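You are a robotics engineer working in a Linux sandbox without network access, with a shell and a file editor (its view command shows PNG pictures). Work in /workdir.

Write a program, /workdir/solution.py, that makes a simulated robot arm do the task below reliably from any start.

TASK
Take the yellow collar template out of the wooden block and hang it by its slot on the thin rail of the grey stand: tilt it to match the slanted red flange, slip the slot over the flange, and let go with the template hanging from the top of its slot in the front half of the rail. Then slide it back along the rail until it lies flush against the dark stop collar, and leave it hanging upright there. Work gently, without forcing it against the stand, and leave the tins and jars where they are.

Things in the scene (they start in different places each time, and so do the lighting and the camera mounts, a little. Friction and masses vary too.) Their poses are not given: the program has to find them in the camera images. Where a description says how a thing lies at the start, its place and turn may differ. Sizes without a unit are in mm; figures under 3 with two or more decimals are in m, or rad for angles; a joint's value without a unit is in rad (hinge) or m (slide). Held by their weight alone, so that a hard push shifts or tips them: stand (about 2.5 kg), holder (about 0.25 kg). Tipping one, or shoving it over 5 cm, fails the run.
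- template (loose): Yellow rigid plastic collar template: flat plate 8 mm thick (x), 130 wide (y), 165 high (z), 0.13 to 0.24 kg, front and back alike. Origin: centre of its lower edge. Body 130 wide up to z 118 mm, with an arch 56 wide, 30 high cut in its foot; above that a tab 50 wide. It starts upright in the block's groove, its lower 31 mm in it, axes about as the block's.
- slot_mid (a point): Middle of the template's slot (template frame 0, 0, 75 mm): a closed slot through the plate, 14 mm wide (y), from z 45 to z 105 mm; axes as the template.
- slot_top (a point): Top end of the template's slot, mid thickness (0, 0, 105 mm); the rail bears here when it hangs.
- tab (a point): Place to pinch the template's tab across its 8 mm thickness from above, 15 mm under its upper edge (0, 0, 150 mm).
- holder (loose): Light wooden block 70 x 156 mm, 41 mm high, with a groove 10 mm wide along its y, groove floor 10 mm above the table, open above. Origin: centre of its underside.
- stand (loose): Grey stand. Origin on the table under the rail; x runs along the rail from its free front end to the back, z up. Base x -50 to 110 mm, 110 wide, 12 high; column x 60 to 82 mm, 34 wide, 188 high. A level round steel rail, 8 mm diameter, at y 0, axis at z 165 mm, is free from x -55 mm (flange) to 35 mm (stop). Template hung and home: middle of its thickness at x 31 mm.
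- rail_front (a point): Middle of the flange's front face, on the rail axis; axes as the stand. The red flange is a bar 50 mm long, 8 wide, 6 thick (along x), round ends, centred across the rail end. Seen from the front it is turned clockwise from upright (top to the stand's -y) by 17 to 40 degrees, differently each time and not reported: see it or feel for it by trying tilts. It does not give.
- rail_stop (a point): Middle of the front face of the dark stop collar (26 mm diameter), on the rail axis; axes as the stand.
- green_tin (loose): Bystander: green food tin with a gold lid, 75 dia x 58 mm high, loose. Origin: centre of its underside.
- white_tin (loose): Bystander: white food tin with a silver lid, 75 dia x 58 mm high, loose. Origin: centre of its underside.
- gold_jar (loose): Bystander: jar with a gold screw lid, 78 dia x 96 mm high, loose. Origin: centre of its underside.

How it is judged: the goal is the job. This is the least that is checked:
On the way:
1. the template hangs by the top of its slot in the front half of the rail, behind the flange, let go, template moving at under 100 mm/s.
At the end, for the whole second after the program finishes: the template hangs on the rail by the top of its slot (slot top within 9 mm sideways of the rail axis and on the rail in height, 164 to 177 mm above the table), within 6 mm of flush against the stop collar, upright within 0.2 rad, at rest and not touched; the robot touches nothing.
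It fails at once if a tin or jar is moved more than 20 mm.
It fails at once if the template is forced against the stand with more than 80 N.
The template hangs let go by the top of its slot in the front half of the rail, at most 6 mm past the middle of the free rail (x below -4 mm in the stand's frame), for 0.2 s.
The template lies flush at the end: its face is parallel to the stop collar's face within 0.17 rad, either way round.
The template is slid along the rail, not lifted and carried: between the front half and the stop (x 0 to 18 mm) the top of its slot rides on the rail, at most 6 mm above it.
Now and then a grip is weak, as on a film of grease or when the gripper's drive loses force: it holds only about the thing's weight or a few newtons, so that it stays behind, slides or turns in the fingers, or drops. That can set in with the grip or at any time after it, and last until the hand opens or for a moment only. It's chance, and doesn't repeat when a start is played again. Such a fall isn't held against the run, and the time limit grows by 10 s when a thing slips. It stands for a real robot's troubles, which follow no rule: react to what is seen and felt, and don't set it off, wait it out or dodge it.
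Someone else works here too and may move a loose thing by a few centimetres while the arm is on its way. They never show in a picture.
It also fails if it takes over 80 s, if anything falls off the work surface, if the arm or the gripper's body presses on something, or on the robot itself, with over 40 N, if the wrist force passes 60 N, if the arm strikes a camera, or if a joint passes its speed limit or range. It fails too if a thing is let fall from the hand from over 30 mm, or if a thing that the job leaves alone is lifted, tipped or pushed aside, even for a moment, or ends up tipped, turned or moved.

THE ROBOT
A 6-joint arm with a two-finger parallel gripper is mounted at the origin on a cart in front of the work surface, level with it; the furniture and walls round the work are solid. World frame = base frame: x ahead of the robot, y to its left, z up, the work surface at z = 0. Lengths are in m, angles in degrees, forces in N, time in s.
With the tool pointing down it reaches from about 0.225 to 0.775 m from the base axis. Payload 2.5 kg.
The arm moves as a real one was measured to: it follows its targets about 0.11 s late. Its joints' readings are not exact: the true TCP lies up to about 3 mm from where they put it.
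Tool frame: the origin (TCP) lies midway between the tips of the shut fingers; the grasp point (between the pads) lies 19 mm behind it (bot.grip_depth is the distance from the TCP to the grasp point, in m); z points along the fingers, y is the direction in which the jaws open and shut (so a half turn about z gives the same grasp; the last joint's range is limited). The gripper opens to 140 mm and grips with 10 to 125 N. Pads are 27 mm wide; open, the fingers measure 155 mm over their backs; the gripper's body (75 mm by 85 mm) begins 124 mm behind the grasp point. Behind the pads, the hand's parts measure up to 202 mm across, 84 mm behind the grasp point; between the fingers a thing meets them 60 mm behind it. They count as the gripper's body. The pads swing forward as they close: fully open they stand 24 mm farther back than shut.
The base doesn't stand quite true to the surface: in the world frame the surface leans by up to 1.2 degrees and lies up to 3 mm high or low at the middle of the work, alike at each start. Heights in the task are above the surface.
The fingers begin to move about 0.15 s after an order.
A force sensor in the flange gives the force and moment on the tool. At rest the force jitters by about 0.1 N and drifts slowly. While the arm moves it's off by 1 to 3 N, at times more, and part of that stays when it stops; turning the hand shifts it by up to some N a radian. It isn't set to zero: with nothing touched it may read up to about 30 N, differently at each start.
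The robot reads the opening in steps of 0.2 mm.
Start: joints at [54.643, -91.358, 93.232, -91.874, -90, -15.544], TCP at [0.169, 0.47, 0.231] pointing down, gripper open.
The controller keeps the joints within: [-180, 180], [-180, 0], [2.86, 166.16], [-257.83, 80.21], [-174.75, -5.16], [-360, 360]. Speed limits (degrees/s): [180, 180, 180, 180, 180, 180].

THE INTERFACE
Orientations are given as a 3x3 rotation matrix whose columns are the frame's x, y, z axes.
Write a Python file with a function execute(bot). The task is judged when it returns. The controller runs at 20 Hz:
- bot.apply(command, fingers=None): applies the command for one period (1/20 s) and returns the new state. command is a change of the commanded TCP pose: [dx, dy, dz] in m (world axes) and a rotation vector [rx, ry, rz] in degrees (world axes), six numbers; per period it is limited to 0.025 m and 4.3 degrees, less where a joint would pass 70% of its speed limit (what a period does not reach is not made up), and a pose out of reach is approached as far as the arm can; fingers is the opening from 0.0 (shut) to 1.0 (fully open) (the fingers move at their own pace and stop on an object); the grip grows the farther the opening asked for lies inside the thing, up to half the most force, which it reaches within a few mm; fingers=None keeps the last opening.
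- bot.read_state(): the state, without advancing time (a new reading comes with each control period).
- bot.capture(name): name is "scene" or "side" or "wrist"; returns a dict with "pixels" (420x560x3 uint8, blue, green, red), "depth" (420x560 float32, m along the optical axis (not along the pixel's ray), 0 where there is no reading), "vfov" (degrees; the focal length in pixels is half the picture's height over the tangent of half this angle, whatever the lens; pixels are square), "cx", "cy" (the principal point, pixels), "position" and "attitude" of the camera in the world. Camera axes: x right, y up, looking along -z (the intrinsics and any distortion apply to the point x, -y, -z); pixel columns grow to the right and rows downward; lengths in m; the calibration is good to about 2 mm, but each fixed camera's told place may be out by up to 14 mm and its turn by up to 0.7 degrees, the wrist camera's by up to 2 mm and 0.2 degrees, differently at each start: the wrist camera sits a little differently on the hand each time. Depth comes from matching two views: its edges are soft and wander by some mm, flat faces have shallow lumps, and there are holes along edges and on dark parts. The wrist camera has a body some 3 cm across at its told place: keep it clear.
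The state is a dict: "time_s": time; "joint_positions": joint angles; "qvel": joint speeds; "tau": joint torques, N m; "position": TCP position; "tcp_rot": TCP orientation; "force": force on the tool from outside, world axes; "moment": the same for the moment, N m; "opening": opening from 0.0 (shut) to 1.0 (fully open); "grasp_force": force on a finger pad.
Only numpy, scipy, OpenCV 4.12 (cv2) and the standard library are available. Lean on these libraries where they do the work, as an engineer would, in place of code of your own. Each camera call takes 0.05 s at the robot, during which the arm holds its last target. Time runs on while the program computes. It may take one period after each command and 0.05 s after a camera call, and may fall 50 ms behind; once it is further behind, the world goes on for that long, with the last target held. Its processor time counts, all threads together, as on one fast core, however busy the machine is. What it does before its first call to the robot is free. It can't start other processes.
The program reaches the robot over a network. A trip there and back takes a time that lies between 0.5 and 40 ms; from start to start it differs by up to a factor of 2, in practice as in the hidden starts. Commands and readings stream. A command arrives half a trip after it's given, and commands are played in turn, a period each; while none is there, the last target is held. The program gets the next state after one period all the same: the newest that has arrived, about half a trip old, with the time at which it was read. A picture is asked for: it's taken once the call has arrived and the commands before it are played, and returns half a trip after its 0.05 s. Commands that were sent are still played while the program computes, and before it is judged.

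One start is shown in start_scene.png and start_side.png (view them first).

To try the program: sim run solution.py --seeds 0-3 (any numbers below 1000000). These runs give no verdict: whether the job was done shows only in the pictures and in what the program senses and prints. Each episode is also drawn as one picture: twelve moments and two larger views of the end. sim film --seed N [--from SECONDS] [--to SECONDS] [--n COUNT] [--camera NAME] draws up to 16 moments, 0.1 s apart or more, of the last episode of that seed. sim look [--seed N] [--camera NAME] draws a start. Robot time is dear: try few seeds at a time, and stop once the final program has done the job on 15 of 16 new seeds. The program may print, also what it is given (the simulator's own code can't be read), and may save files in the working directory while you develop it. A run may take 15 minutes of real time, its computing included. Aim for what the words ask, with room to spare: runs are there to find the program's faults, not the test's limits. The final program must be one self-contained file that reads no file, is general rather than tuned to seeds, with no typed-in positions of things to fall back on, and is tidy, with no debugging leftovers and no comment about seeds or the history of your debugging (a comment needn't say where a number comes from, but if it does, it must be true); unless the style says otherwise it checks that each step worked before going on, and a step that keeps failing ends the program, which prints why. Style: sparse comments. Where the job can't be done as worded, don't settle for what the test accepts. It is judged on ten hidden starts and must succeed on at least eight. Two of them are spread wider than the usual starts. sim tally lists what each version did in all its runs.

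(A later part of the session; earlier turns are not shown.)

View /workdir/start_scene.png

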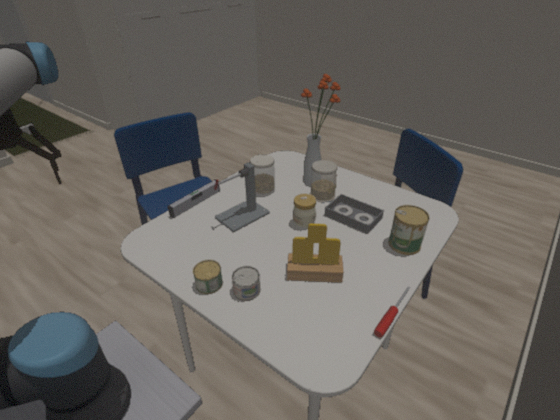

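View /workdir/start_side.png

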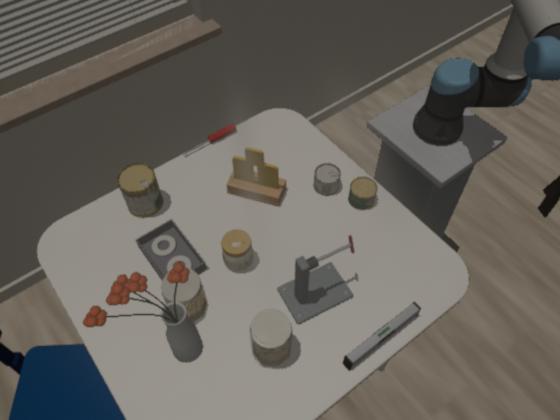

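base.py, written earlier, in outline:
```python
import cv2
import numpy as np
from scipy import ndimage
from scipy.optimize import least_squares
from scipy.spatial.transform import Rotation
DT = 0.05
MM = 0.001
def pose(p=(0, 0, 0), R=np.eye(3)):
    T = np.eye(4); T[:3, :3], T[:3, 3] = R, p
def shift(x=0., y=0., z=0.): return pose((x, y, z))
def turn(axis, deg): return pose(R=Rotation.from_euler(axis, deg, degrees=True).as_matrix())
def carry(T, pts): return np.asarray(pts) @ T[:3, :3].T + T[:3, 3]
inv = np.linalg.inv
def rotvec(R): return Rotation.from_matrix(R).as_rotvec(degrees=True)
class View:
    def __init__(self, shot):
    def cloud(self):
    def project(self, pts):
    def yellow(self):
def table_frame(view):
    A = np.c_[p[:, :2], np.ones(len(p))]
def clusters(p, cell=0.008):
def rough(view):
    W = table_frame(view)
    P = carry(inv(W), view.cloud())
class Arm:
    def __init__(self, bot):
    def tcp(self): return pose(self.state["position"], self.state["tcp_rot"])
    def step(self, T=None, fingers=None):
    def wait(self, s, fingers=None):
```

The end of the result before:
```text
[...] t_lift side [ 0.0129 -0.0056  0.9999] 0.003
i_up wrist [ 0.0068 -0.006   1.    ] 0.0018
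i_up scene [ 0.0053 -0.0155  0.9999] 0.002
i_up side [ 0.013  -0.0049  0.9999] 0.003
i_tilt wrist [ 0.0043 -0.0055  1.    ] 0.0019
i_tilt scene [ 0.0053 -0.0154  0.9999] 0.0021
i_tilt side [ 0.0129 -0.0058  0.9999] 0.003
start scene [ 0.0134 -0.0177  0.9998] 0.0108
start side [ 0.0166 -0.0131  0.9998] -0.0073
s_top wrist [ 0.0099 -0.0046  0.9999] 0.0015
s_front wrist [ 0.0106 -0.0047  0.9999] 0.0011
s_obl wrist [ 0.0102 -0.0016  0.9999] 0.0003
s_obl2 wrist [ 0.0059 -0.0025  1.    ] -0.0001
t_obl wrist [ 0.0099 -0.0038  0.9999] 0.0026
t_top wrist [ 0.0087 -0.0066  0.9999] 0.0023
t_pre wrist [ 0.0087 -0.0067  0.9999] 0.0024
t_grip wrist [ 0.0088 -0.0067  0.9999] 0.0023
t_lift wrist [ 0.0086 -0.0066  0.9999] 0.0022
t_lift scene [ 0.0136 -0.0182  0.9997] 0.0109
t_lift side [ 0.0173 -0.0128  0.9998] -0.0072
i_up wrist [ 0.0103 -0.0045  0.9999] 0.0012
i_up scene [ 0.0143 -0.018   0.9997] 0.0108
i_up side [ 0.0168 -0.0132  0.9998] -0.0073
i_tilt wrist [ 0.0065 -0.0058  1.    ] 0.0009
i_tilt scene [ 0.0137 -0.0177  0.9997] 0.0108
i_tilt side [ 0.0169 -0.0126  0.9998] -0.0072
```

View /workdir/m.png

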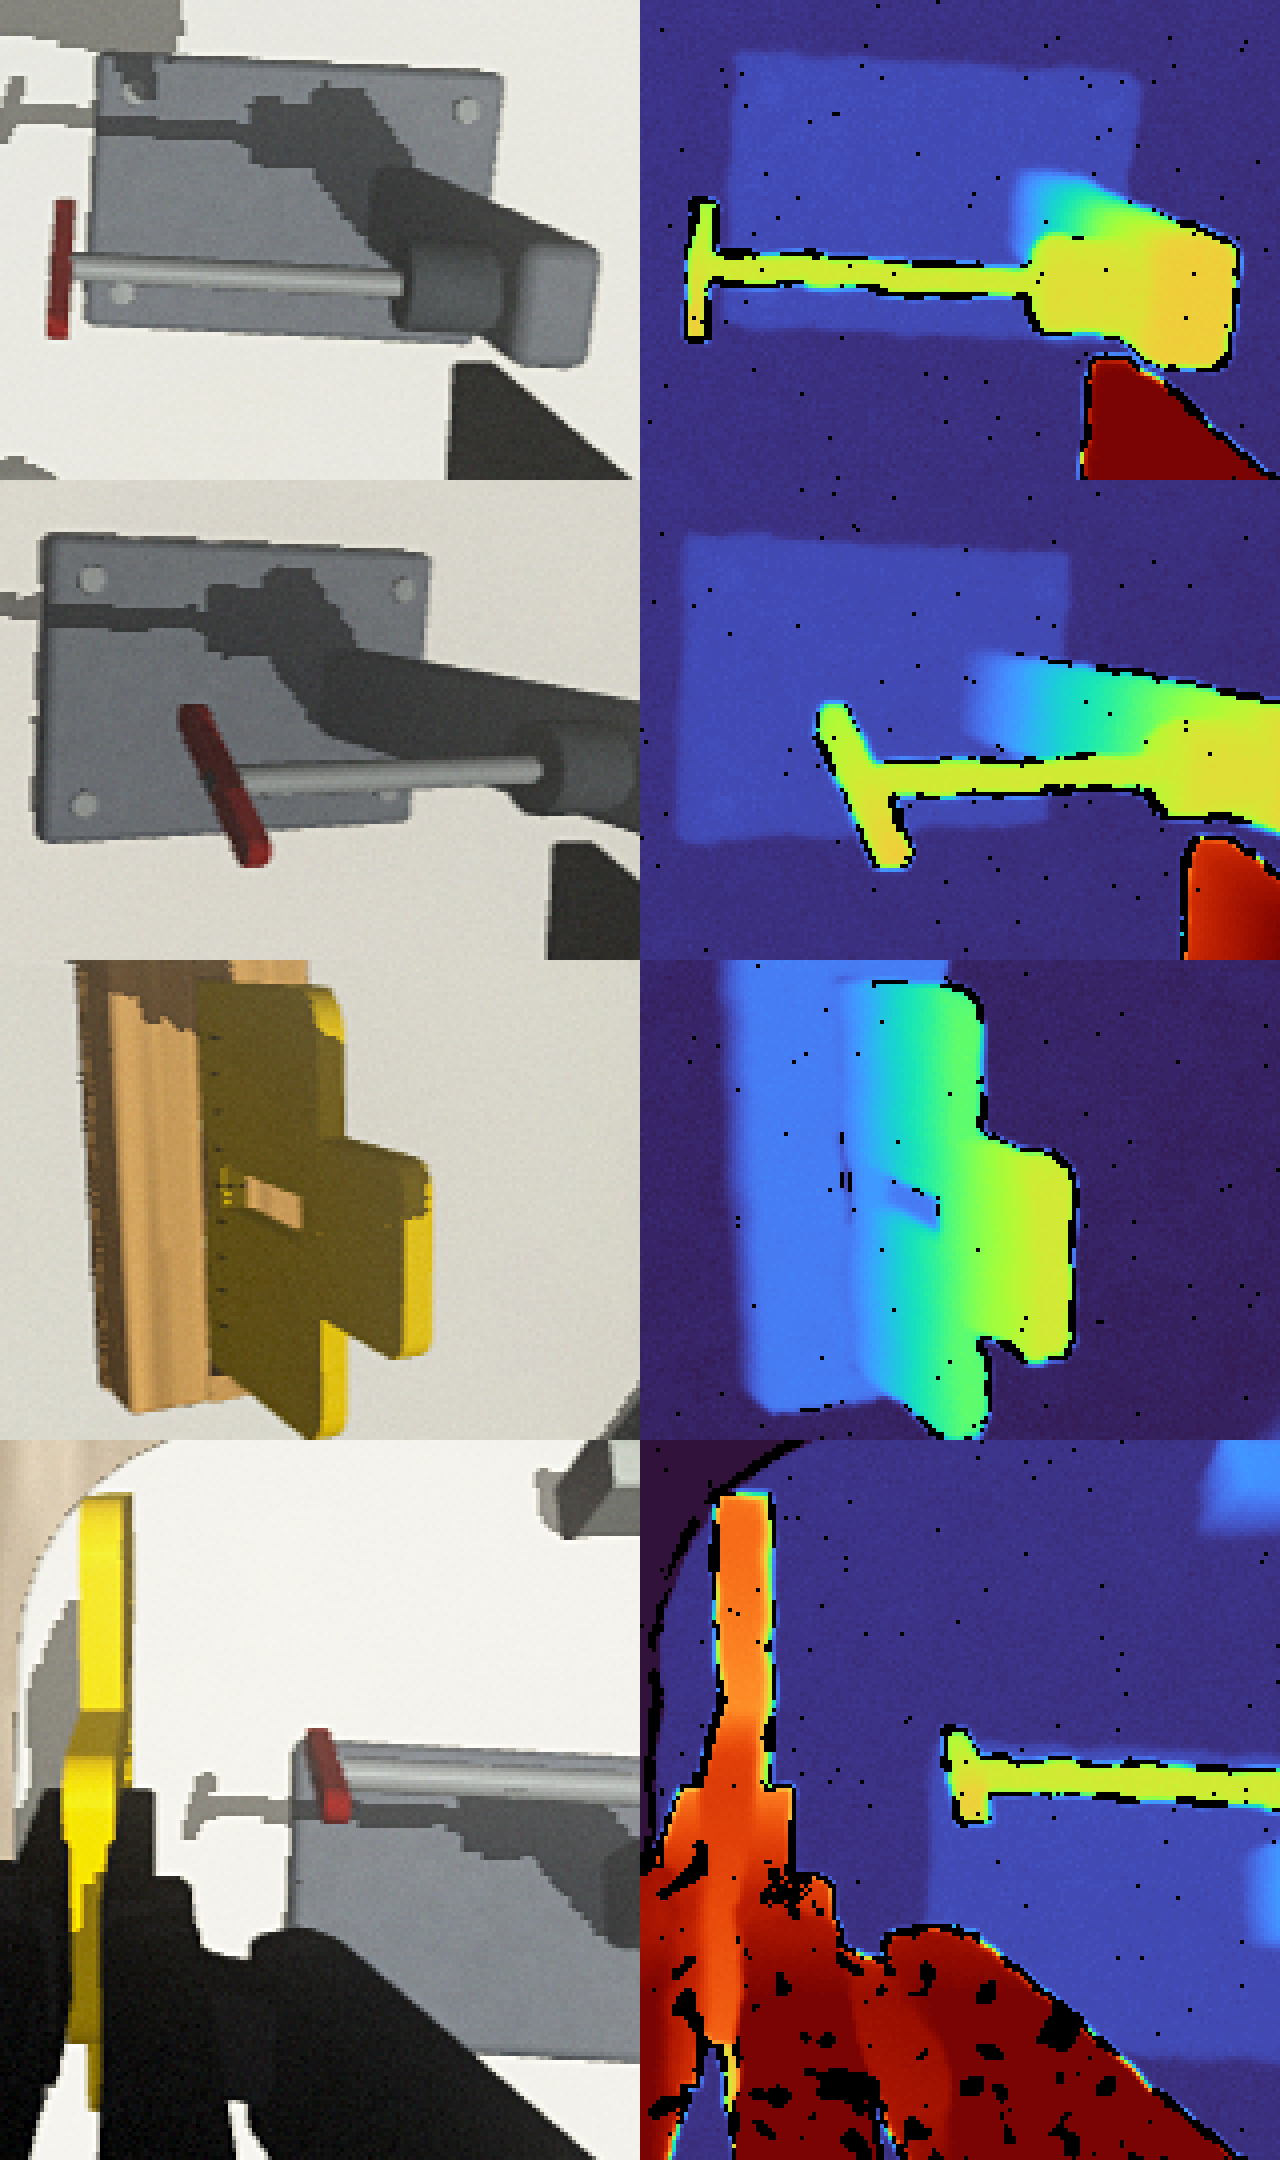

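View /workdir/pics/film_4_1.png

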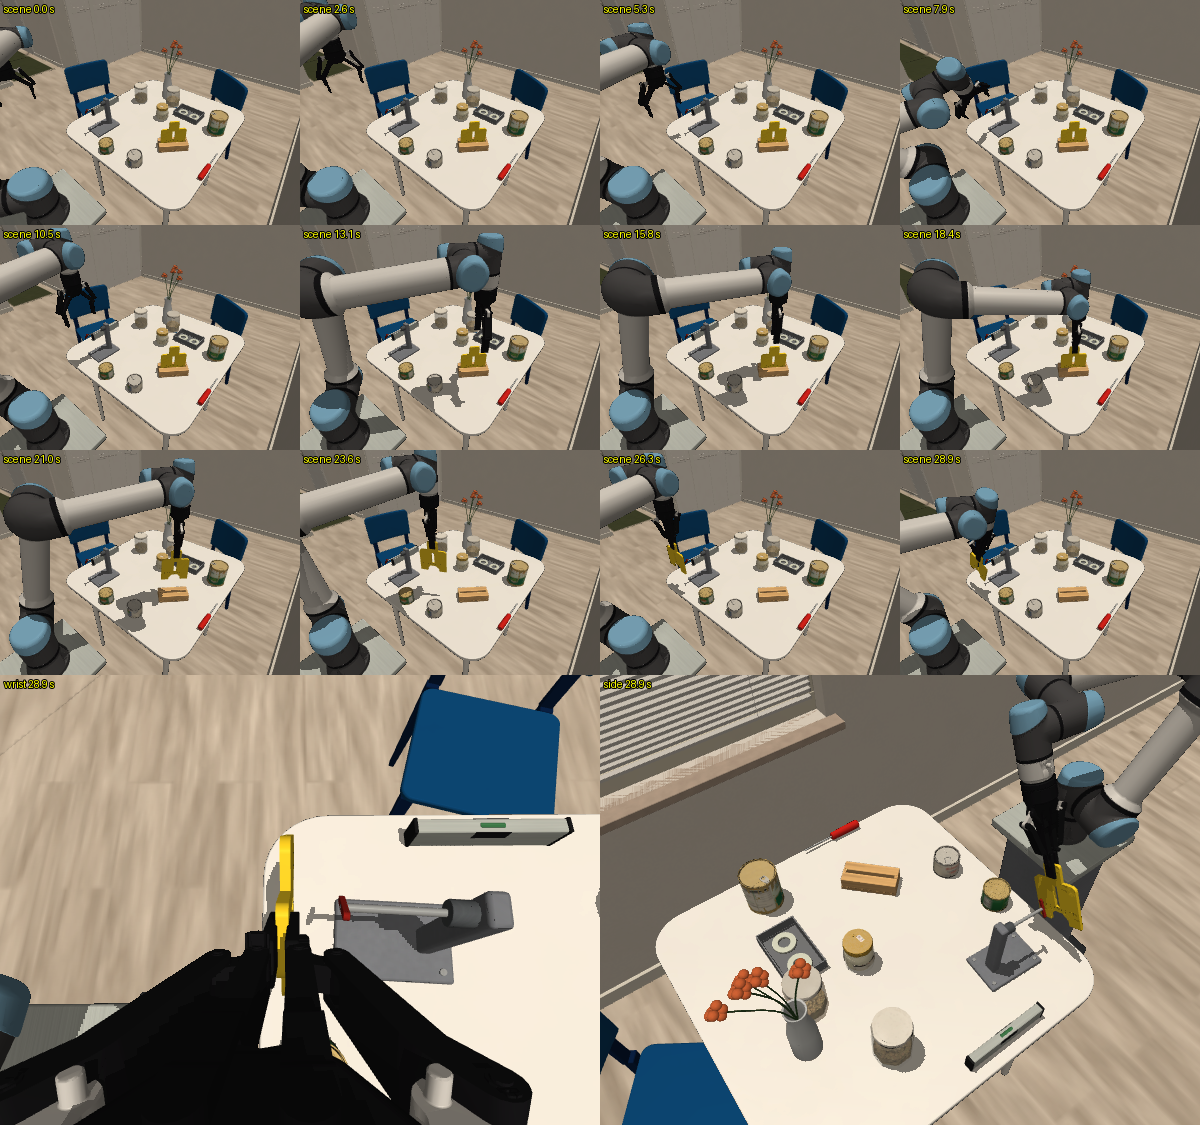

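```bash
cd /workdir; cat > t2.py <<'E'
from base import *
import pickle,glob
def fk(q):
    T=turn('z',180)
    for th,d,a,al in zip(q,(.1625,0,0,.1333,.0997,.0996),(0,-.425,-.3922,0,0,0),(90,0,0,90,-90,0)):
        T=T@turn('z',th)@shift(a,0,d)@turn('x',al)
    return T
np.set_printoptions(suppress=True,precision=4,linewidth=150)
rows=[]
for f in sorted(glob.glob('d/p1*')):
    L=pickle.load(open(f,'rb'))
    for t,n,c,s,T in L:
        if n=='wrist':
            E=inv(fk(s['joint_positions']))@pose(s['position'],s['tcp_rot']); print(t,round(s['grasp_force'],2),E[:3,3],rotvec(E[:3,:3]))
        if t in('start','t_obl','i_up'):
            im=c['pixels'].astype('f4'); b,g,r=cv2.split(cv2.GaussianBlur(im,(3,3),0.7)+1)
            m=(b/g<.55)&(g/r>.6)&(g>25)
            o=np.zeros_like(c['pixels']); o[m&(g/r>.78)&(g/r<1.02)]=(255,0,0); o[m&(g/r>.78)&(g/r<1.02)&(b/g<.42)]=(0,255,0);o[m&(g/r>.78)&(g/r<1.02)&(b/g<.32)]=(0,255,255)
            rows.append(np.where(o.any(2,keepdims=True),o,c['pixels']//2))
cv2.imwrite('m.png',np.vstack([np.hstack(rows[i:i+3]) for i in range(0,12,3)]))
E
python3 t2.py
```

View /workdir/m.png

```text
s_top 0.0 [-0.0001 -0.0007  0.2438] [ -0.  -0. -90.]
s_front 0.0 [-0.0001 -0.0007  0.2438] [ -0.  -0. -90.]
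s_obl 0.0 [ 0.0001 -0.0007  0.2436] [ -0.  -0. -90.]
s_obl2 0.0 [ 0.0005 -0.0007  0.2442] [ -0.  -0. -90.]
t_obl 0.0 [0.0008 0.0001 0.2441] [  0.  -0. -90.]
t_top 0.0 [ 0.0007 -0.0001  0.2438] [  0.  -0. -90.]
t_pre 0.0 [ 0.0007 -0.0001  0.2437] [  0.  -0. -90.]
t_grip 62.62 [ 0.0007 -0.0001  0.2437] [  0.  -0. -90.]
t_lift 62.24 [ 0.0007 -0.0001  0.2438] [  0.  -0. -90.]
i_up 62.31 [-0.0001 -0.0007  0.2438] [ -0.  -0. -90.]
i_tilt 62.26 [ 0.0003 -0.0008  0.2442] [ -0.  -0. -90.]
s_top 0.0 [ 0.0006 -0.0004  0.2438] [  0.  -0. -90.]
s_front 0.0 [ 0.0007 -0.0003  0.2438] [  0.  -0. -90.]
s_obl 0.0 [ 0.0009 -0.0001  0.244 ] [ -0.  -0. -90.]
s_obl2 0.0 [ 0.0008 -0.0001  0.2443] [  0.  -0. -90.]
t_obl 0.0 [ 0.0001 -0.0007  0.2436] [ -0.  -0. -90.]
t_top 0.0 [-0.0001 -0.0007  0.2438] [ -0.  -0. -90.]
t_pre 0.0 [-0.0001 -0.0007  0.2437] [  0.  -0. -90.]
t_grip 10.77 [-0.0001 -0.0007  0.2437] [ -0.  -0. -90.]
t_lift 0.0 [-0.0001 -0.0007  0.2438] [ -0.  -0. -90.]
i_up 0.0 [ 0.0006 -0.0003  0.2438] [  0.  -0. -90.]
i_tilt 0.0 [ 0.0007 -0.0004  0.2441] [  0.  -0. -90.]
```

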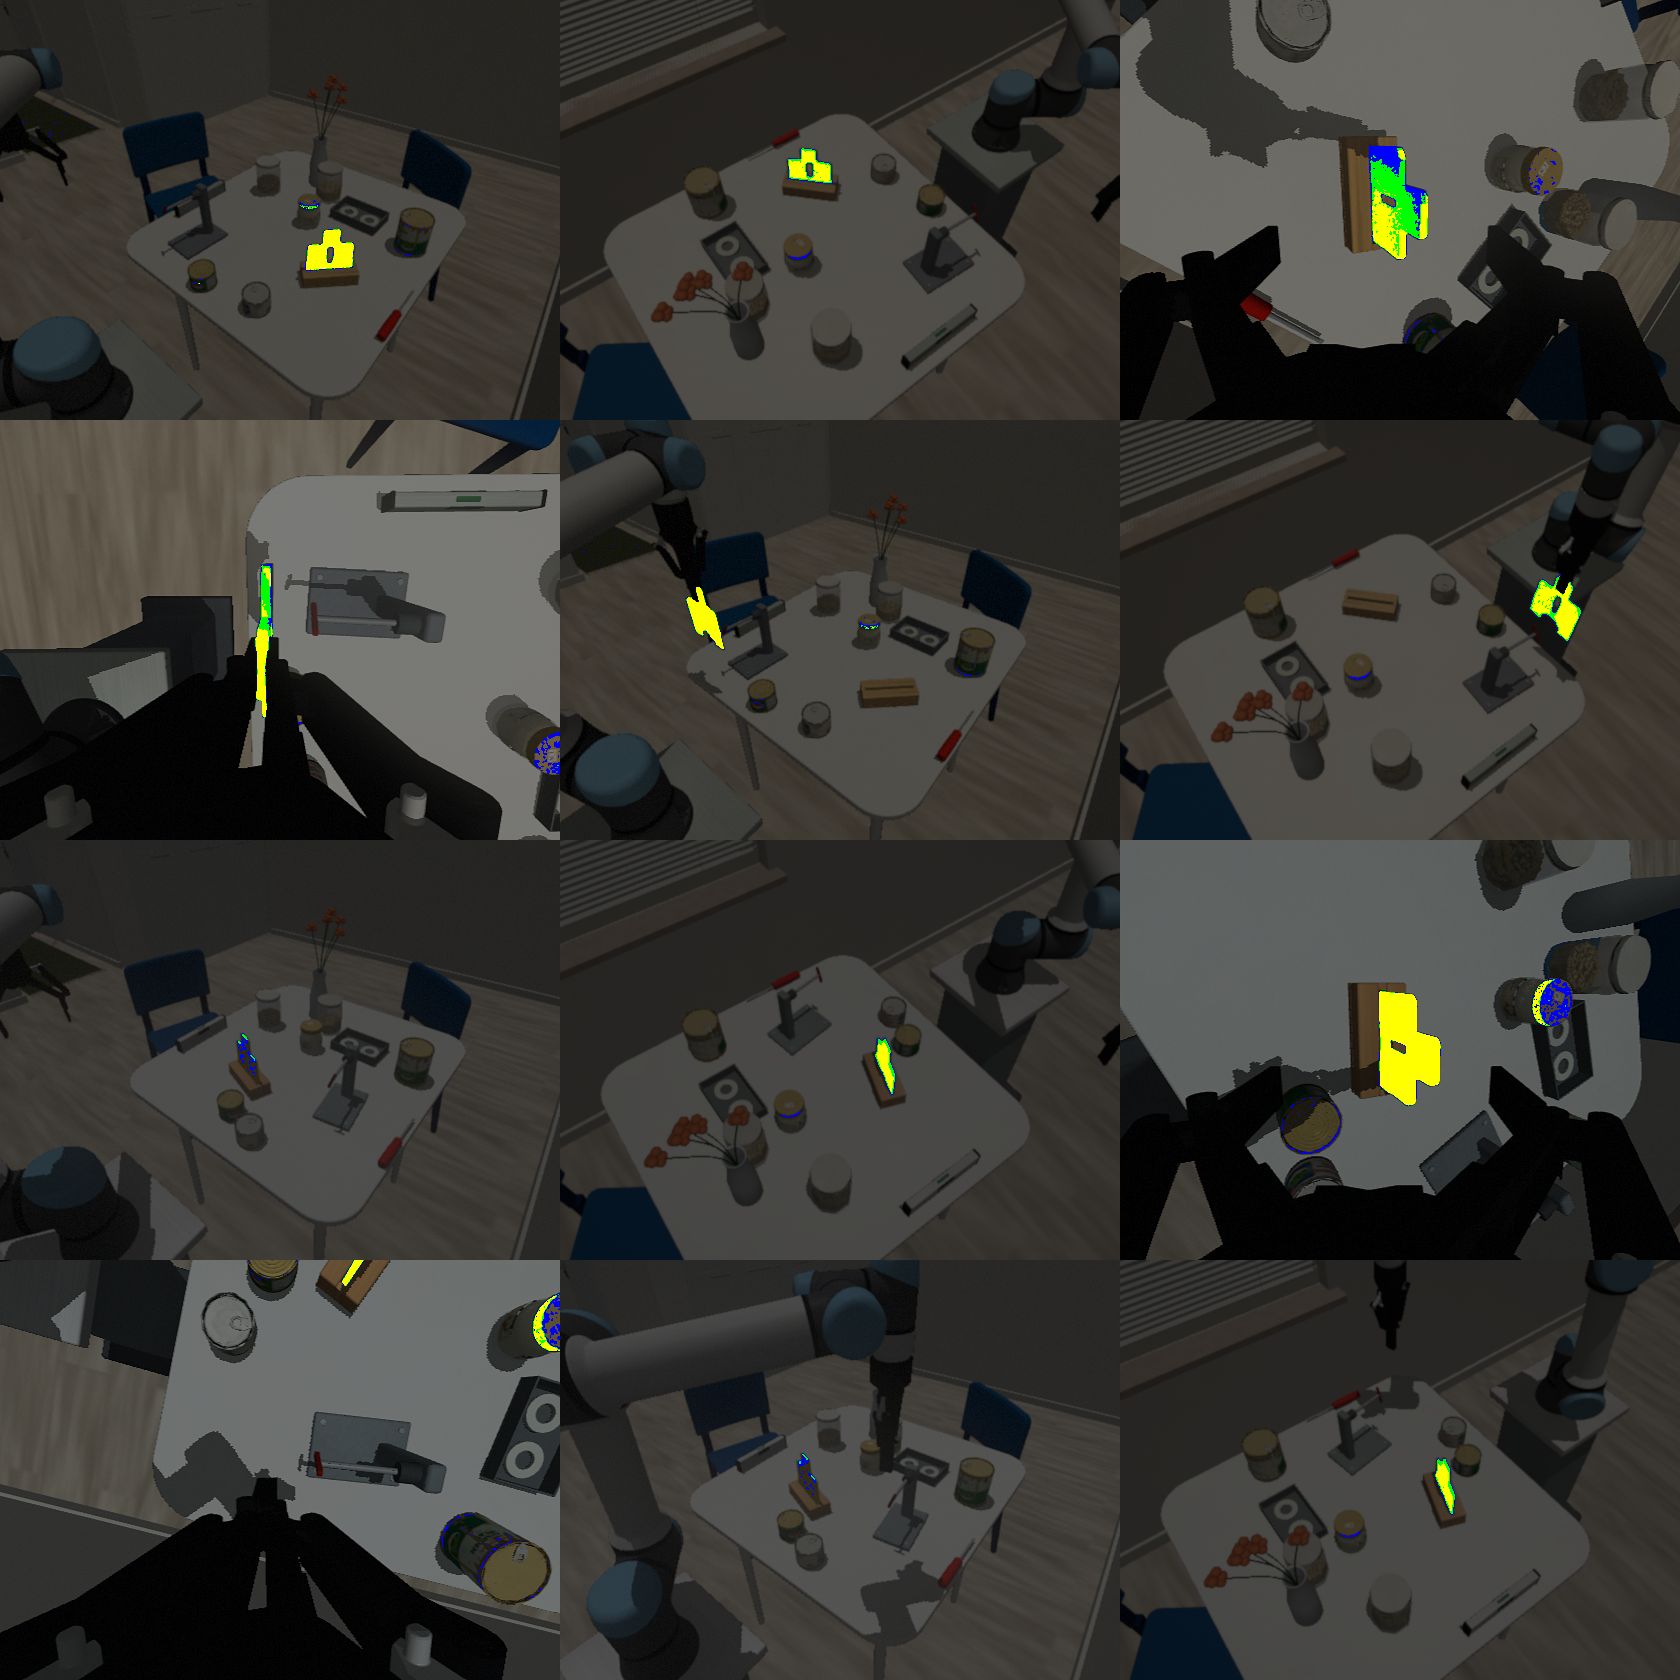

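```bash
cd /workdir; cat > a_vision.py <<'E'
"""Hang the collar template on the stand's rail and slide it home against the stop collar."""
import cv2
import numpy as np
from numpy.linalg import inv, norm
from scipy import ndimage
from scipy.optimize import least_squares
from scipy.spatial.transform import Rotation

cv2.setNumThreads(1)

DT = 0.05
MM = 0.001
JAW_SPAN = 140 * MM

HALF_THICK = 4 * MM
SLOT_MID, SLOT_TOP, TAB_TOP = 75 * MM, 105 * MM, 165 * MM
RAIL_Z, RAIL_RADIUS = 165 * MM, 4 * MM
FLANGE_X, COLUMN_X, HOME_X = -58 * MM, 71 * MM, 31 * MM


class Failed(Exception):
    """A step that can't be put right."""


# Poses are 4x4 matrices; angles are in degrees.

def pose(position=(0, 0, 0), attitude=np.eye(3)):
    T = np.eye(4)
    T[:3, :3], T[:3, 3] = attitude, position
    return T


def shift(x=0.0, y=0.0, z=0.0):
    return pose((x, y, z))


def turn(axis, angle):
    return pose(attitude=Rotation.from_euler(axis, angle, degrees=True).as_matrix())


def twist(offset, rotation):
    return pose(offset, Rotation.from_rotvec(rotation, degrees=True).as_matrix())


def carry(T, points):
    return np.asarray(points) @ T[:3, :3].T + T[:3, 3]


def difference(A, B):
    """The offset and rotation vector, in world axes, that take pose A to pose B."""
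    return B[:3, 3] - A[:3, 3], Rotation.from_matrix(B[:3, :3] @ A[:3, :3].T).as_rotvec(degrees=True)


def close_to(A, B, distance, angle):
    offset, rotation = difference(A, B)
    return norm(offset) < distance and norm(rotation) < angle


def level(position, forward, up):
    """The frame at position with z along up and x as near forward as can be."""
    y = np.cross(up, forward)
    y /= norm(y)
    return pose(position, np.c_[np.cross(y, up), y, up])


# Signed distances to the parts, in their own frames.

def corner(a, b):
    return np.hypot(np.maximum(a, 0), np.maximum(b, 0)) + np.minimum(np.maximum(a, b), 0)


def rounded(u, v, half_u, half_v, radius):
    return corner(np.abs(u) - half_u + radius, np.abs(v) - half_v + radius) - radius


def template_distance(points):
    x, y, z = np.moveaxis(points / MM, -1, 0)
    outline = np.minimum(rounded(y, z - 59, 65, 59, 8), rounded(y, z - 120, 25, 45, 8))
    cutouts = np.minimum(rounded(y, z - 75, 7, 30, 1), rounded(y, z, 28, 30, 27))
    return corner(np.maximum(outline, -cutouts), np.abs(x) - 4) * MM


def flange_distance(points, slant):
    x, y, z = np.moveaxis(points / MM, -1, 0)
    c, s = np.cos(np.radians(slant)), np.sin(np.radians(slant))
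    outline = rounded(c * y + s * (z - 165), c * (z - 165) - s * y, 4, 25, 4)
    return corner(outline, np.abs(x + 58) - 3) * MM


def stand_distance(points, slant):
    x, y, z = np.moveaxis(points / MM, -1, 0)
    radius = np.hypot(y, z - 165)
    rail = corner(radius - 4, np.abs(x + 10) - 45)
    collar = corner(radius - 13, np.abs(x - 47.5) - 12.5)
    column = corner(rounded(x - 71, y, 8, 14, 1), np.abs(z - 94) - 91) - 3
    return np.minimum(np.minimum.reduce([rail, collar, column]) * MM, flange_distance(points, slant))


def thin(points, count):
    return points[::len(points) // count + 1]


def clusters(points, cell=0.008):
    """Groups of points that touch when seen from above, largest first."""
    if not len(points):
        return []
    cells = ((points[:, :2] - points[:, :2].min(0)) / cell).astype(int)
    grid = np.zeros(cells.max(0) + 1, bool)
    grid[tuple(cells.T)] = True
    labels, count = ndimage.label(ndimage.binary_dilation(grid), np.ones((3, 3)))
    labels = labels[tuple(cells.T)]
    return sorted((points[labels == i + 1] for i in range(count)), key=len, reverse=True)


class View:
    """One picture: its points in the world and its colour masks."""

    def __init__(self, shot):
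        self.depth = depth = shot["depth"]
        self.colour = shot["pixels"].astype(np.float32)
        self.focal = depth.shape[0] / 2 / np.tan(np.radians(shot["vfov"]) / 2)
        self.centre = shot["cx"], shot["cy"]
        self.camera = pose(shot["position"], np.asarray(shot["attitude"]) * [1, -1, -1])
        self.eye = self.camera[:3, 3]
        self.points = self.eye + self.rays(*np.indices(depth.shape)) * depth[..., None]
        x, y, z = np.moveaxis(self.points, -1, 0)
        self.valid = (depth > 0) & (z > -0.04) & (x > 0.15) & (x * x + y * y < 1.0)
        kernel = np.ones((3, 3), np.uint8)
        self.smooth = self.valid & (cv2.dilate(depth, kernel) - cv2.erode(depth, kernel) < 0.04 * depth)
        hue, saturation, value = cv2.split(cv2.cvtColor(cv2.GaussianBlur(self.colour, (3, 3), 0.6), cv2.COLOR_BGR2HSV))
        vivid = (saturation > 0.3) & (saturation * value > 18)
        self.yellow = vivid & (hue > 46) & (hue < 66)
        self.red = vivid & ((hue < 12) | (hue > 340))

    def rays(self, rows, columns):
        u, v = (columns - self.centre[0]) / self.focal, (rows - self.centre[1]) / self.focal
        return np.stack([u, v, np.ones_like(u)], -1) @ self.camera[:3, :3].T

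    def table(self):
        """The frame of the work surface, near the world frame."""
        points = self.points[self.valid & (self.points[..., 2] < 0.04)]
        if len(points) < 2000:
            return np.eye(4)
        points = thin(points, 5000)
        A = np.c_[points[:, :2], np.ones(len(points))]
        plane = np.array([0, 0, np.median(points[:, 2])])
        for band in (0.02, 0.01, 0.005, 0.003, 0.003):
            near = np.abs(A @ plane - points[:, 2]) < band
            plane = np.linalg.lstsq(A[near], points[near, 2], rcond=None)[0]
        up = np.array([-plane[0], -plane[1], 1])
        return level((0, 0, plane[2]), (1, 0, 0), up / norm(up))

    def blob(self, mask, seed):
        """The patches of a colour mask that hold at least a few seed pixels."""
        count, labels = cv2.connectedComponents(mask.astype(np.uint8))
        return mask & (np.bincount(labels[seed & mask], minlength=count) >= 5)[labels]

    def outline(self, mask):
        """Unit rays that graze a patch's edge, to a fraction of a pixel, where nothing hides it."""
        rim = np.argwhere(mask & ~ndimage.binary_erosion(mask, border_value=1))
        soft = cv2.GaussianBlur(mask.astype(np.float32), (0, 0), 1.2)
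        outward = -np.stack([g[tuple(rim.T)] for g in np.gradient(soft)], -1)
        outward /= norm(outward, axis=1, keepdims=True) + 1e-9
        line = np.moveaxis(rim[:, None] + outward[:, None] * np.arange(-2, 4)[:, None], -1, 0)
        colours = np.stack([ndimage.map_coordinates(self.colour[..., i], line, order=1, mode="nearest")
                            for i in range(3)], -1)
        depths = ndimage.map_coordinates(self.depth, line, order=0, mode="nearest")
        contrast = colours[:, 0] - colours[:, -1]
        share = np.einsum("ijk,ik->ij", colours - colours[:, -1:], contrast) / ((contrast ** 2).sum(1) + 1)[:, None]
        edge = rim + outward * (np.clip(share, 0, 1).sum(1) - 2.5)[:, None]
        hidden = (colours[:, -1].max(1) < 40) | ((depths[:, -1] > 0) & (depths[:, -1] < depths[:, 0]))
        rays = self.rays(*edge[~hidden & (norm(contrast, axis=1) > 25)].T)
        return rays / norm(rays, axis=1, keepdims=True)

    def grazing(self, rays, distance, middle, reach):
        """For each ray, a short run of points about where it passes nearest to a shape."""
        ranges = norm(middle - self.eye) + np.arange(-reach, reach, 3 * MM)
        nearest = ranges[distance(self.eye + rays[:, None] * ranges[:, None]).argmin(1)]
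        return self.eye + rays[:, None] * (nearest[:, None] + np.arange(-5, 5.1, 0.5) * MM)[..., None]


def solve(residuals, start, scale):
    """Robust least squares on residuals in m, for unknowns in mm and degrees."""
    return least_squares(lambda x: residuals(x) / MM, start, loss="cauchy", f_scale=scale,
                         xtol=1e-3, ftol=1e-3, max_nfev=15).x


def align_template(points, guess, scale, grazing=np.empty((0, 1, 3))):
    def placed(x):
        return guess @ shift(z=SLOT_TOP) @ twist((x[:3] - 10) * MM, x[3:] - 10) @ shift(z=-SLOT_TOP)

    def residuals(x):
        back = inv(placed(x))
        return np.r_[template_distance(carry(back, points)),
                     template_distance(carry(back, grazing)).min(1), 0.03 * (x - 10) * MM]

    return placed(solve(residuals, np.full(6, 10.0), scale))


def fit_template(view, guess, reach=0.02):
    """The template's pose from a wrist view and a guess good to reach; None if it isn't there."""
    seed = view.yellow & view.smooth
    seed[seed] = template_distance(carry(inv(guess), view.points[seed])) < reach
    if seed.sum() < 80:
        return None
    points = thin(view.points[seed], 500)
    rays = thin(view.outline(view.blob(view.yellow, seed)), 250)
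    T = align_template(points, guess, 3.0)
    for scale in (1.5, 0.6):
        grazing = view.grazing(rays, lambda p: template_distance(carry(inv(T), p)), carry(T, (0, 0, 0.08)), 0.11)
        T = align_template(points, T, scale, grazing)
    agree = np.mean(np.abs(template_distance(carry(inv(T), points))) < 2 * MM)
    return T if agree > 0.8 else None


def find_template(view):
    """The rough pose of the template, however it lies, and the number of points that bear it out."""
    best, support = None, 0
    for group in clusters(view.points[view.yellow & view.smooth])[:2]:
        if len(group) < 40:
            break
        points = thin(group, 250)
        middle = points.mean(0)
        axes = np.linalg.svd(points - middle, full_matrices=False)[2]
        normal = axes[2] * np.sign(axes[2] @ (view.eye - middle))
        rough = level(middle, normal, axes[0])
        spots = np.mgrid[0:1, -40:41:8, 40:131:8].reshape(3, -1).T * MM
        spots[:, 0] = HALF_THICK * (normal @ (view.eye - middle) / norm(view.eye - middle))
        trials = []
        for angle in range(0, 360, 10):
            T = rough @ turn("x", angle)
            misses = np.abs(template_distance(carry(inv(T), thin(points, 100)) + spots[:, None]))
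            costs = np.minimum(misses, 0.01).mean(1)
            for i in np.argsort(costs)[:2]:
                trials.append((costs[i], T @ pose(-spots[i])))
        corners = np.array([[0, -65, 0], [0, 65, 0], [0, -65, 118], [0, 65, 118], [0, 0, 165]]) * MM
        floor = inv(view.table())
        trials = [t for t in trials if carry(floor @ t[1], corners)[:, 2].min() > -0.02]
        for _, T in sorted(trials, key=lambda t: t[0])[:4]:
            T = align_template(points, T, 2.0)
            misses = template_distance(carry(inv(T), points)) / (3 * MM)
            score = len(group) * np.mean(1 / (1 + misses ** 2))
            if score > support:
                best, support = T, score
    return best, support


def find_stand(view):
    """The rough pose of the stand, from its column and base plate, and a score."""
    table = view.table()
    points = carry(inv(table), view.points[view.valid & ~view.yellow])
    best, support = None, 0
    for group in clusters(points[(points[:, 2] > 0.16) & (points[:, 2] < 0.3)]):
        if len(group) < 15 or np.percentile(group[:, 2], 95) > 0.205:
            continue
        top = np.median(group[group[:, 2] >= np.percentile(group[:, 2], 70), :2], 0)
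        low = points[(norm(points[:, :2] - top, axis=1) < 0.16) & (points[:, 2] < 0.022)]
        votes = np.where(low[:, 2] > 0.006, 1, -1)
        for yaw in range(-180, 180, 4):
            T = shift(*top) @ turn("z", yaw) @ shift(-COLUMN_X)
            x, y, _ = carry(inv(T), low).T
            score = votes[(np.abs(x - 0.03) < 0.08) & (np.abs(y) < 0.055)].sum()
            if score > support:
                best, support = T, score
    return best, support


def fit_stand(view, guess, slant):
    """The stand's pose and its flange's slant from a wrist view; None if they aren't in sight."""
    local = carry(inv(guess), view.points)
    near = view.valid & (norm(local[..., :2], axis=-1) < 0.2) & (np.abs(local[..., 2] - RAIL_Z) < 0.035)
    flange = view.blob(view.red, near)
    if not 25 < flange.sum() < 1500:
        return None
    front = np.median(view.points[flange & near], 0)
    body = near & view.smooth & ~view.yellow
    spans = norm(view.points[body] - front, axis=1)
    towards = (view.points[body] - front)[(spans > 0.03) & (spans < 0.15)]
    towards = towards[towards @ guess[:3, 0] > 0.7 * norm(towards, axis=1)]
    if len(towards) < 60:
        return None
    start = level(front, np.median(towards, 0), guess[:3, 2]) @ shift(-FLANGE_X, 0, -RAIL_Z)
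    body = view.smooth & ~view.yellow & (local[..., 2] > 0.09)
    points = view.points[body]
    points = thin(points[stand_distance(carry(inv(start), points), slant) < 0.015], 600)
    rays = view.outline(flange)

    def placed(x):
        return start @ twist((x[:3] - 10) * MM, (0, 0, x[3] - 10))

    def residuals(x):
        back = inv(placed(x))
        return np.r_[stand_distance(carry(back, points), x[4]),
                     flange_distance(carry(back, grazing), x[4]).min(1), 0.05 * (x[4] - slant) * MM]

    x, grazing = np.r_[np.full(4, 10.0), slant], np.empty((0, 1, 3))
    for scale in (3.0, 1.5, 0.6):
        x = solve(residuals, x, scale)
        grazing = view.grazing(rays, lambda p: flange_distance(carry(inv(placed(x)), p), x[4]), front, 0.04)
    misses = np.abs(residuals(x)) < 2 * MM
    if len(rays) < 15 or misses[:len(points)].mean() < 0.7 or misses[len(points):].mean() < 0.8:
        return None
    return placed(x), x[4]
E
cat > t3.py <<'E'
from a_vision import *
import pickle,glob,time
np.set_printoptions(suppress=True,precision=2,linewidth=170)
def show(T): return None if T is None else np.r_[T[:3,3]*1e3,Rotation.from_matrix(T[:3,:3]).as_euler('ZYX',degrees=True)]
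for f in sorted(glob.glob('d/p1*')):
    L=pickle.load(open(f,'rb'))
    for t,n,c,s,Tg in L:
        t0=time.process_time(); v=View(c); t1=time.process_time()
        tcp=pose(s['position'],s['tcp_rot'])
        if t=='start':
            S,sc=find_stand(v); t2=time.process_time();H,sh=find_template(v); print(t,n,show(S),sc,show(H),sh,np.diff([t0,t1,t2,time.process_time()]))
        elif n!='wrist': continue
        elif t[0] in 'si':
            if t=='s_top': S=level(S[:3,3],S[:3,0],v.table()[:3,2])
            r=fit_stand(v,S,28); print(t,r and (show(r[0]),round(r[1],2)),np.diff([t0,t1,time.process_time()]))
        if n=='wrist' and t in('t_obl','t_top','t_pre','t_grip'):
            H0,sc=find_template(v); t2=time.process_time(); T=fit_template(v,H0); print(t,show(H0),int(sc),show(T),np.diff([t0,t1,t2,time.process_time()]))
        if n=='wrist' and t in('t_grip','t_lift','i_up','i_tilt'):
            G=shift(z=.131)@turn('z',90)@turn('x',180)
            T=fit_template(v,tcp@inv(G)); print('   inhand',None if T is None else show(inv(tcp@inv(G)@shift(z=.075))@T@shift(z=.075)))
E
OMP_NUM_THREADS=1 python3 t3.py
```

```text
start scene [448.37 245.15   0.   -12.     0.     0.  ] 827 [ 607.5  -174.58    5.94 -135.18    0.58   -0.94] 986.5887163223183 [0.18 0.1  0.72]
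start side [448.16 244.71   0.    -4.     0.     0.  ] 1380 [ 601.61 -171.44    7.72   41.27   -1.84   -2.47] 604.3066393525136 [0.09 0.07 0.42]
s_top (array([444.87, 241.32,   3.99,  -3.12,   0.39,   0.34]), np.float64(35.18)) [0.07 0.24]
s_front (array([445.19, 242.54,   4.39,  -3.38,   0.4 ,   0.34]), np.float64(35.02)) [0.08 0.18]
s_obl (array([445.59, 241.58,   3.85,  -3.51,   0.4 ,   0.34]), np.float64(35.91)) [0.09 0.19]
s_obl2 (array([445.07, 239.78,  10.27,  -0.93,   0.38,   0.35]), np.float64(38.05)) [0.07 0.21]
t_obl [ 601.97 -178.54    8.75 -135.24   -0.05    0.39] 2138 [ 600.32 -176.87    8.7  -135.34   -0.14   -0.36] [0.06 0.69 0.22]
t_top [ 639.2  -219.99  168.8    44.51    1.35  -91.03] 418 None [0.05 0.6  0.3 ]
t_pre [ 555.16 -139.24  170.15   48.71   -0.91   91.8 ] 863 None [0.05 0.77 0.26]
t_grip [502.84 -72.98 180.42  41.41   0.52  82.39] 700 [506.12 -75.6  191.83  40.45  -2.14  89.14] [0.04 0.43 0.47]
   inhand [-2.88 -0.85  0.37  0.26  1.65 -0.23]
   inhand [-2.87 -0.59  0.25  0.16  1.68 -0.03]
i_up (array([445.02, 241.71,   4.1 ,  -3.31,   0.4 ,   0.34]), np.float64(35.98)) [0.06 0.15]
   inhand [-5.68  0.68  0.27 -4.97  1.65  0.36]
i_tilt (array([444.63, 242.26,   4.02,  -2.8 ,   0.39,   0.34]), np.float64(35.09)) [0.05 0.19]
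   inhand [-1.65 -0.33  0.19  0.29  0.01 -0.01]
start scene [ 585.72 -211.68    0.      8.      0.      0.  ] 1219 [539.88  71.11  32.25 160.36  -0.8    7.57] 370.1171688035016 [0.12 0.07 0.41]
start side [ 592.86 -197.66    0.     16.      0.      0.  ] 1003 [540.7  105.54  19.73 -19.42   1.04   3.66] 378.06435661044384 [0.07 0.07 0.34]
s_top (array([ 595.98, -205.18,    0.1 ,    9.72,    0.52,    0.36]), np.float64(17.81)) [0.06 0.18]
s_front (array([ 595.83, -204.42,   -0.28,    9.53,    0.52,    0.35]), np.float64(18.57)) [0.05 0.17]
s_obl (array([ 595.72, -205.4 ,   -0.33,    9.23,    0.52,    0.35]), np.float64(17.62)) [0.06 0.2 ]
s_obl2 (array([ 595.94, -205.09,    6.7 ,   11.2 ,    0.51,    0.37]), np.float64(17.82)) [0.07 0.17]
t_obl [544.13  86.43  13.23 160.39  -0.5   -0.06] 4115 [544.1   86.37  13.32 160.36  -0.55   0.12] [0.07 0.65 0.12]
t_top [513.26   9.61 112.71 160.73  -2.05  89.65] 423 [522.81   9.04 111.8  164.53  -0.3   89.11] [0.05 0.59 0.26]
t_pre [563.94 144.97 170.96 -19.25   2.42  89.81] 946 [566.13 149.8  170.85 -19.09   3.54  89.73] [0.09 0.91 0.36]
t_grip [566.16 149.06 183.75 -19.86   2.7   88.58] 944 [567.01 148.43 184.35 -20.74   3.11  89.14] [0.08 0.73 0.18]
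   inhand None
   inhand None
i_up (array([ 595.67, -204.83,   -0.31,    9.4 ,    0.52,    0.35]), np.float64(17.63)) [0.08 0.25]
   inhand None
i_tilt (array([ 595.74, -203.88,   -0.38,   10.08,    0.52,    0.36]), np.float64(17.82)) [0.1  0.19]
   inhand None
```

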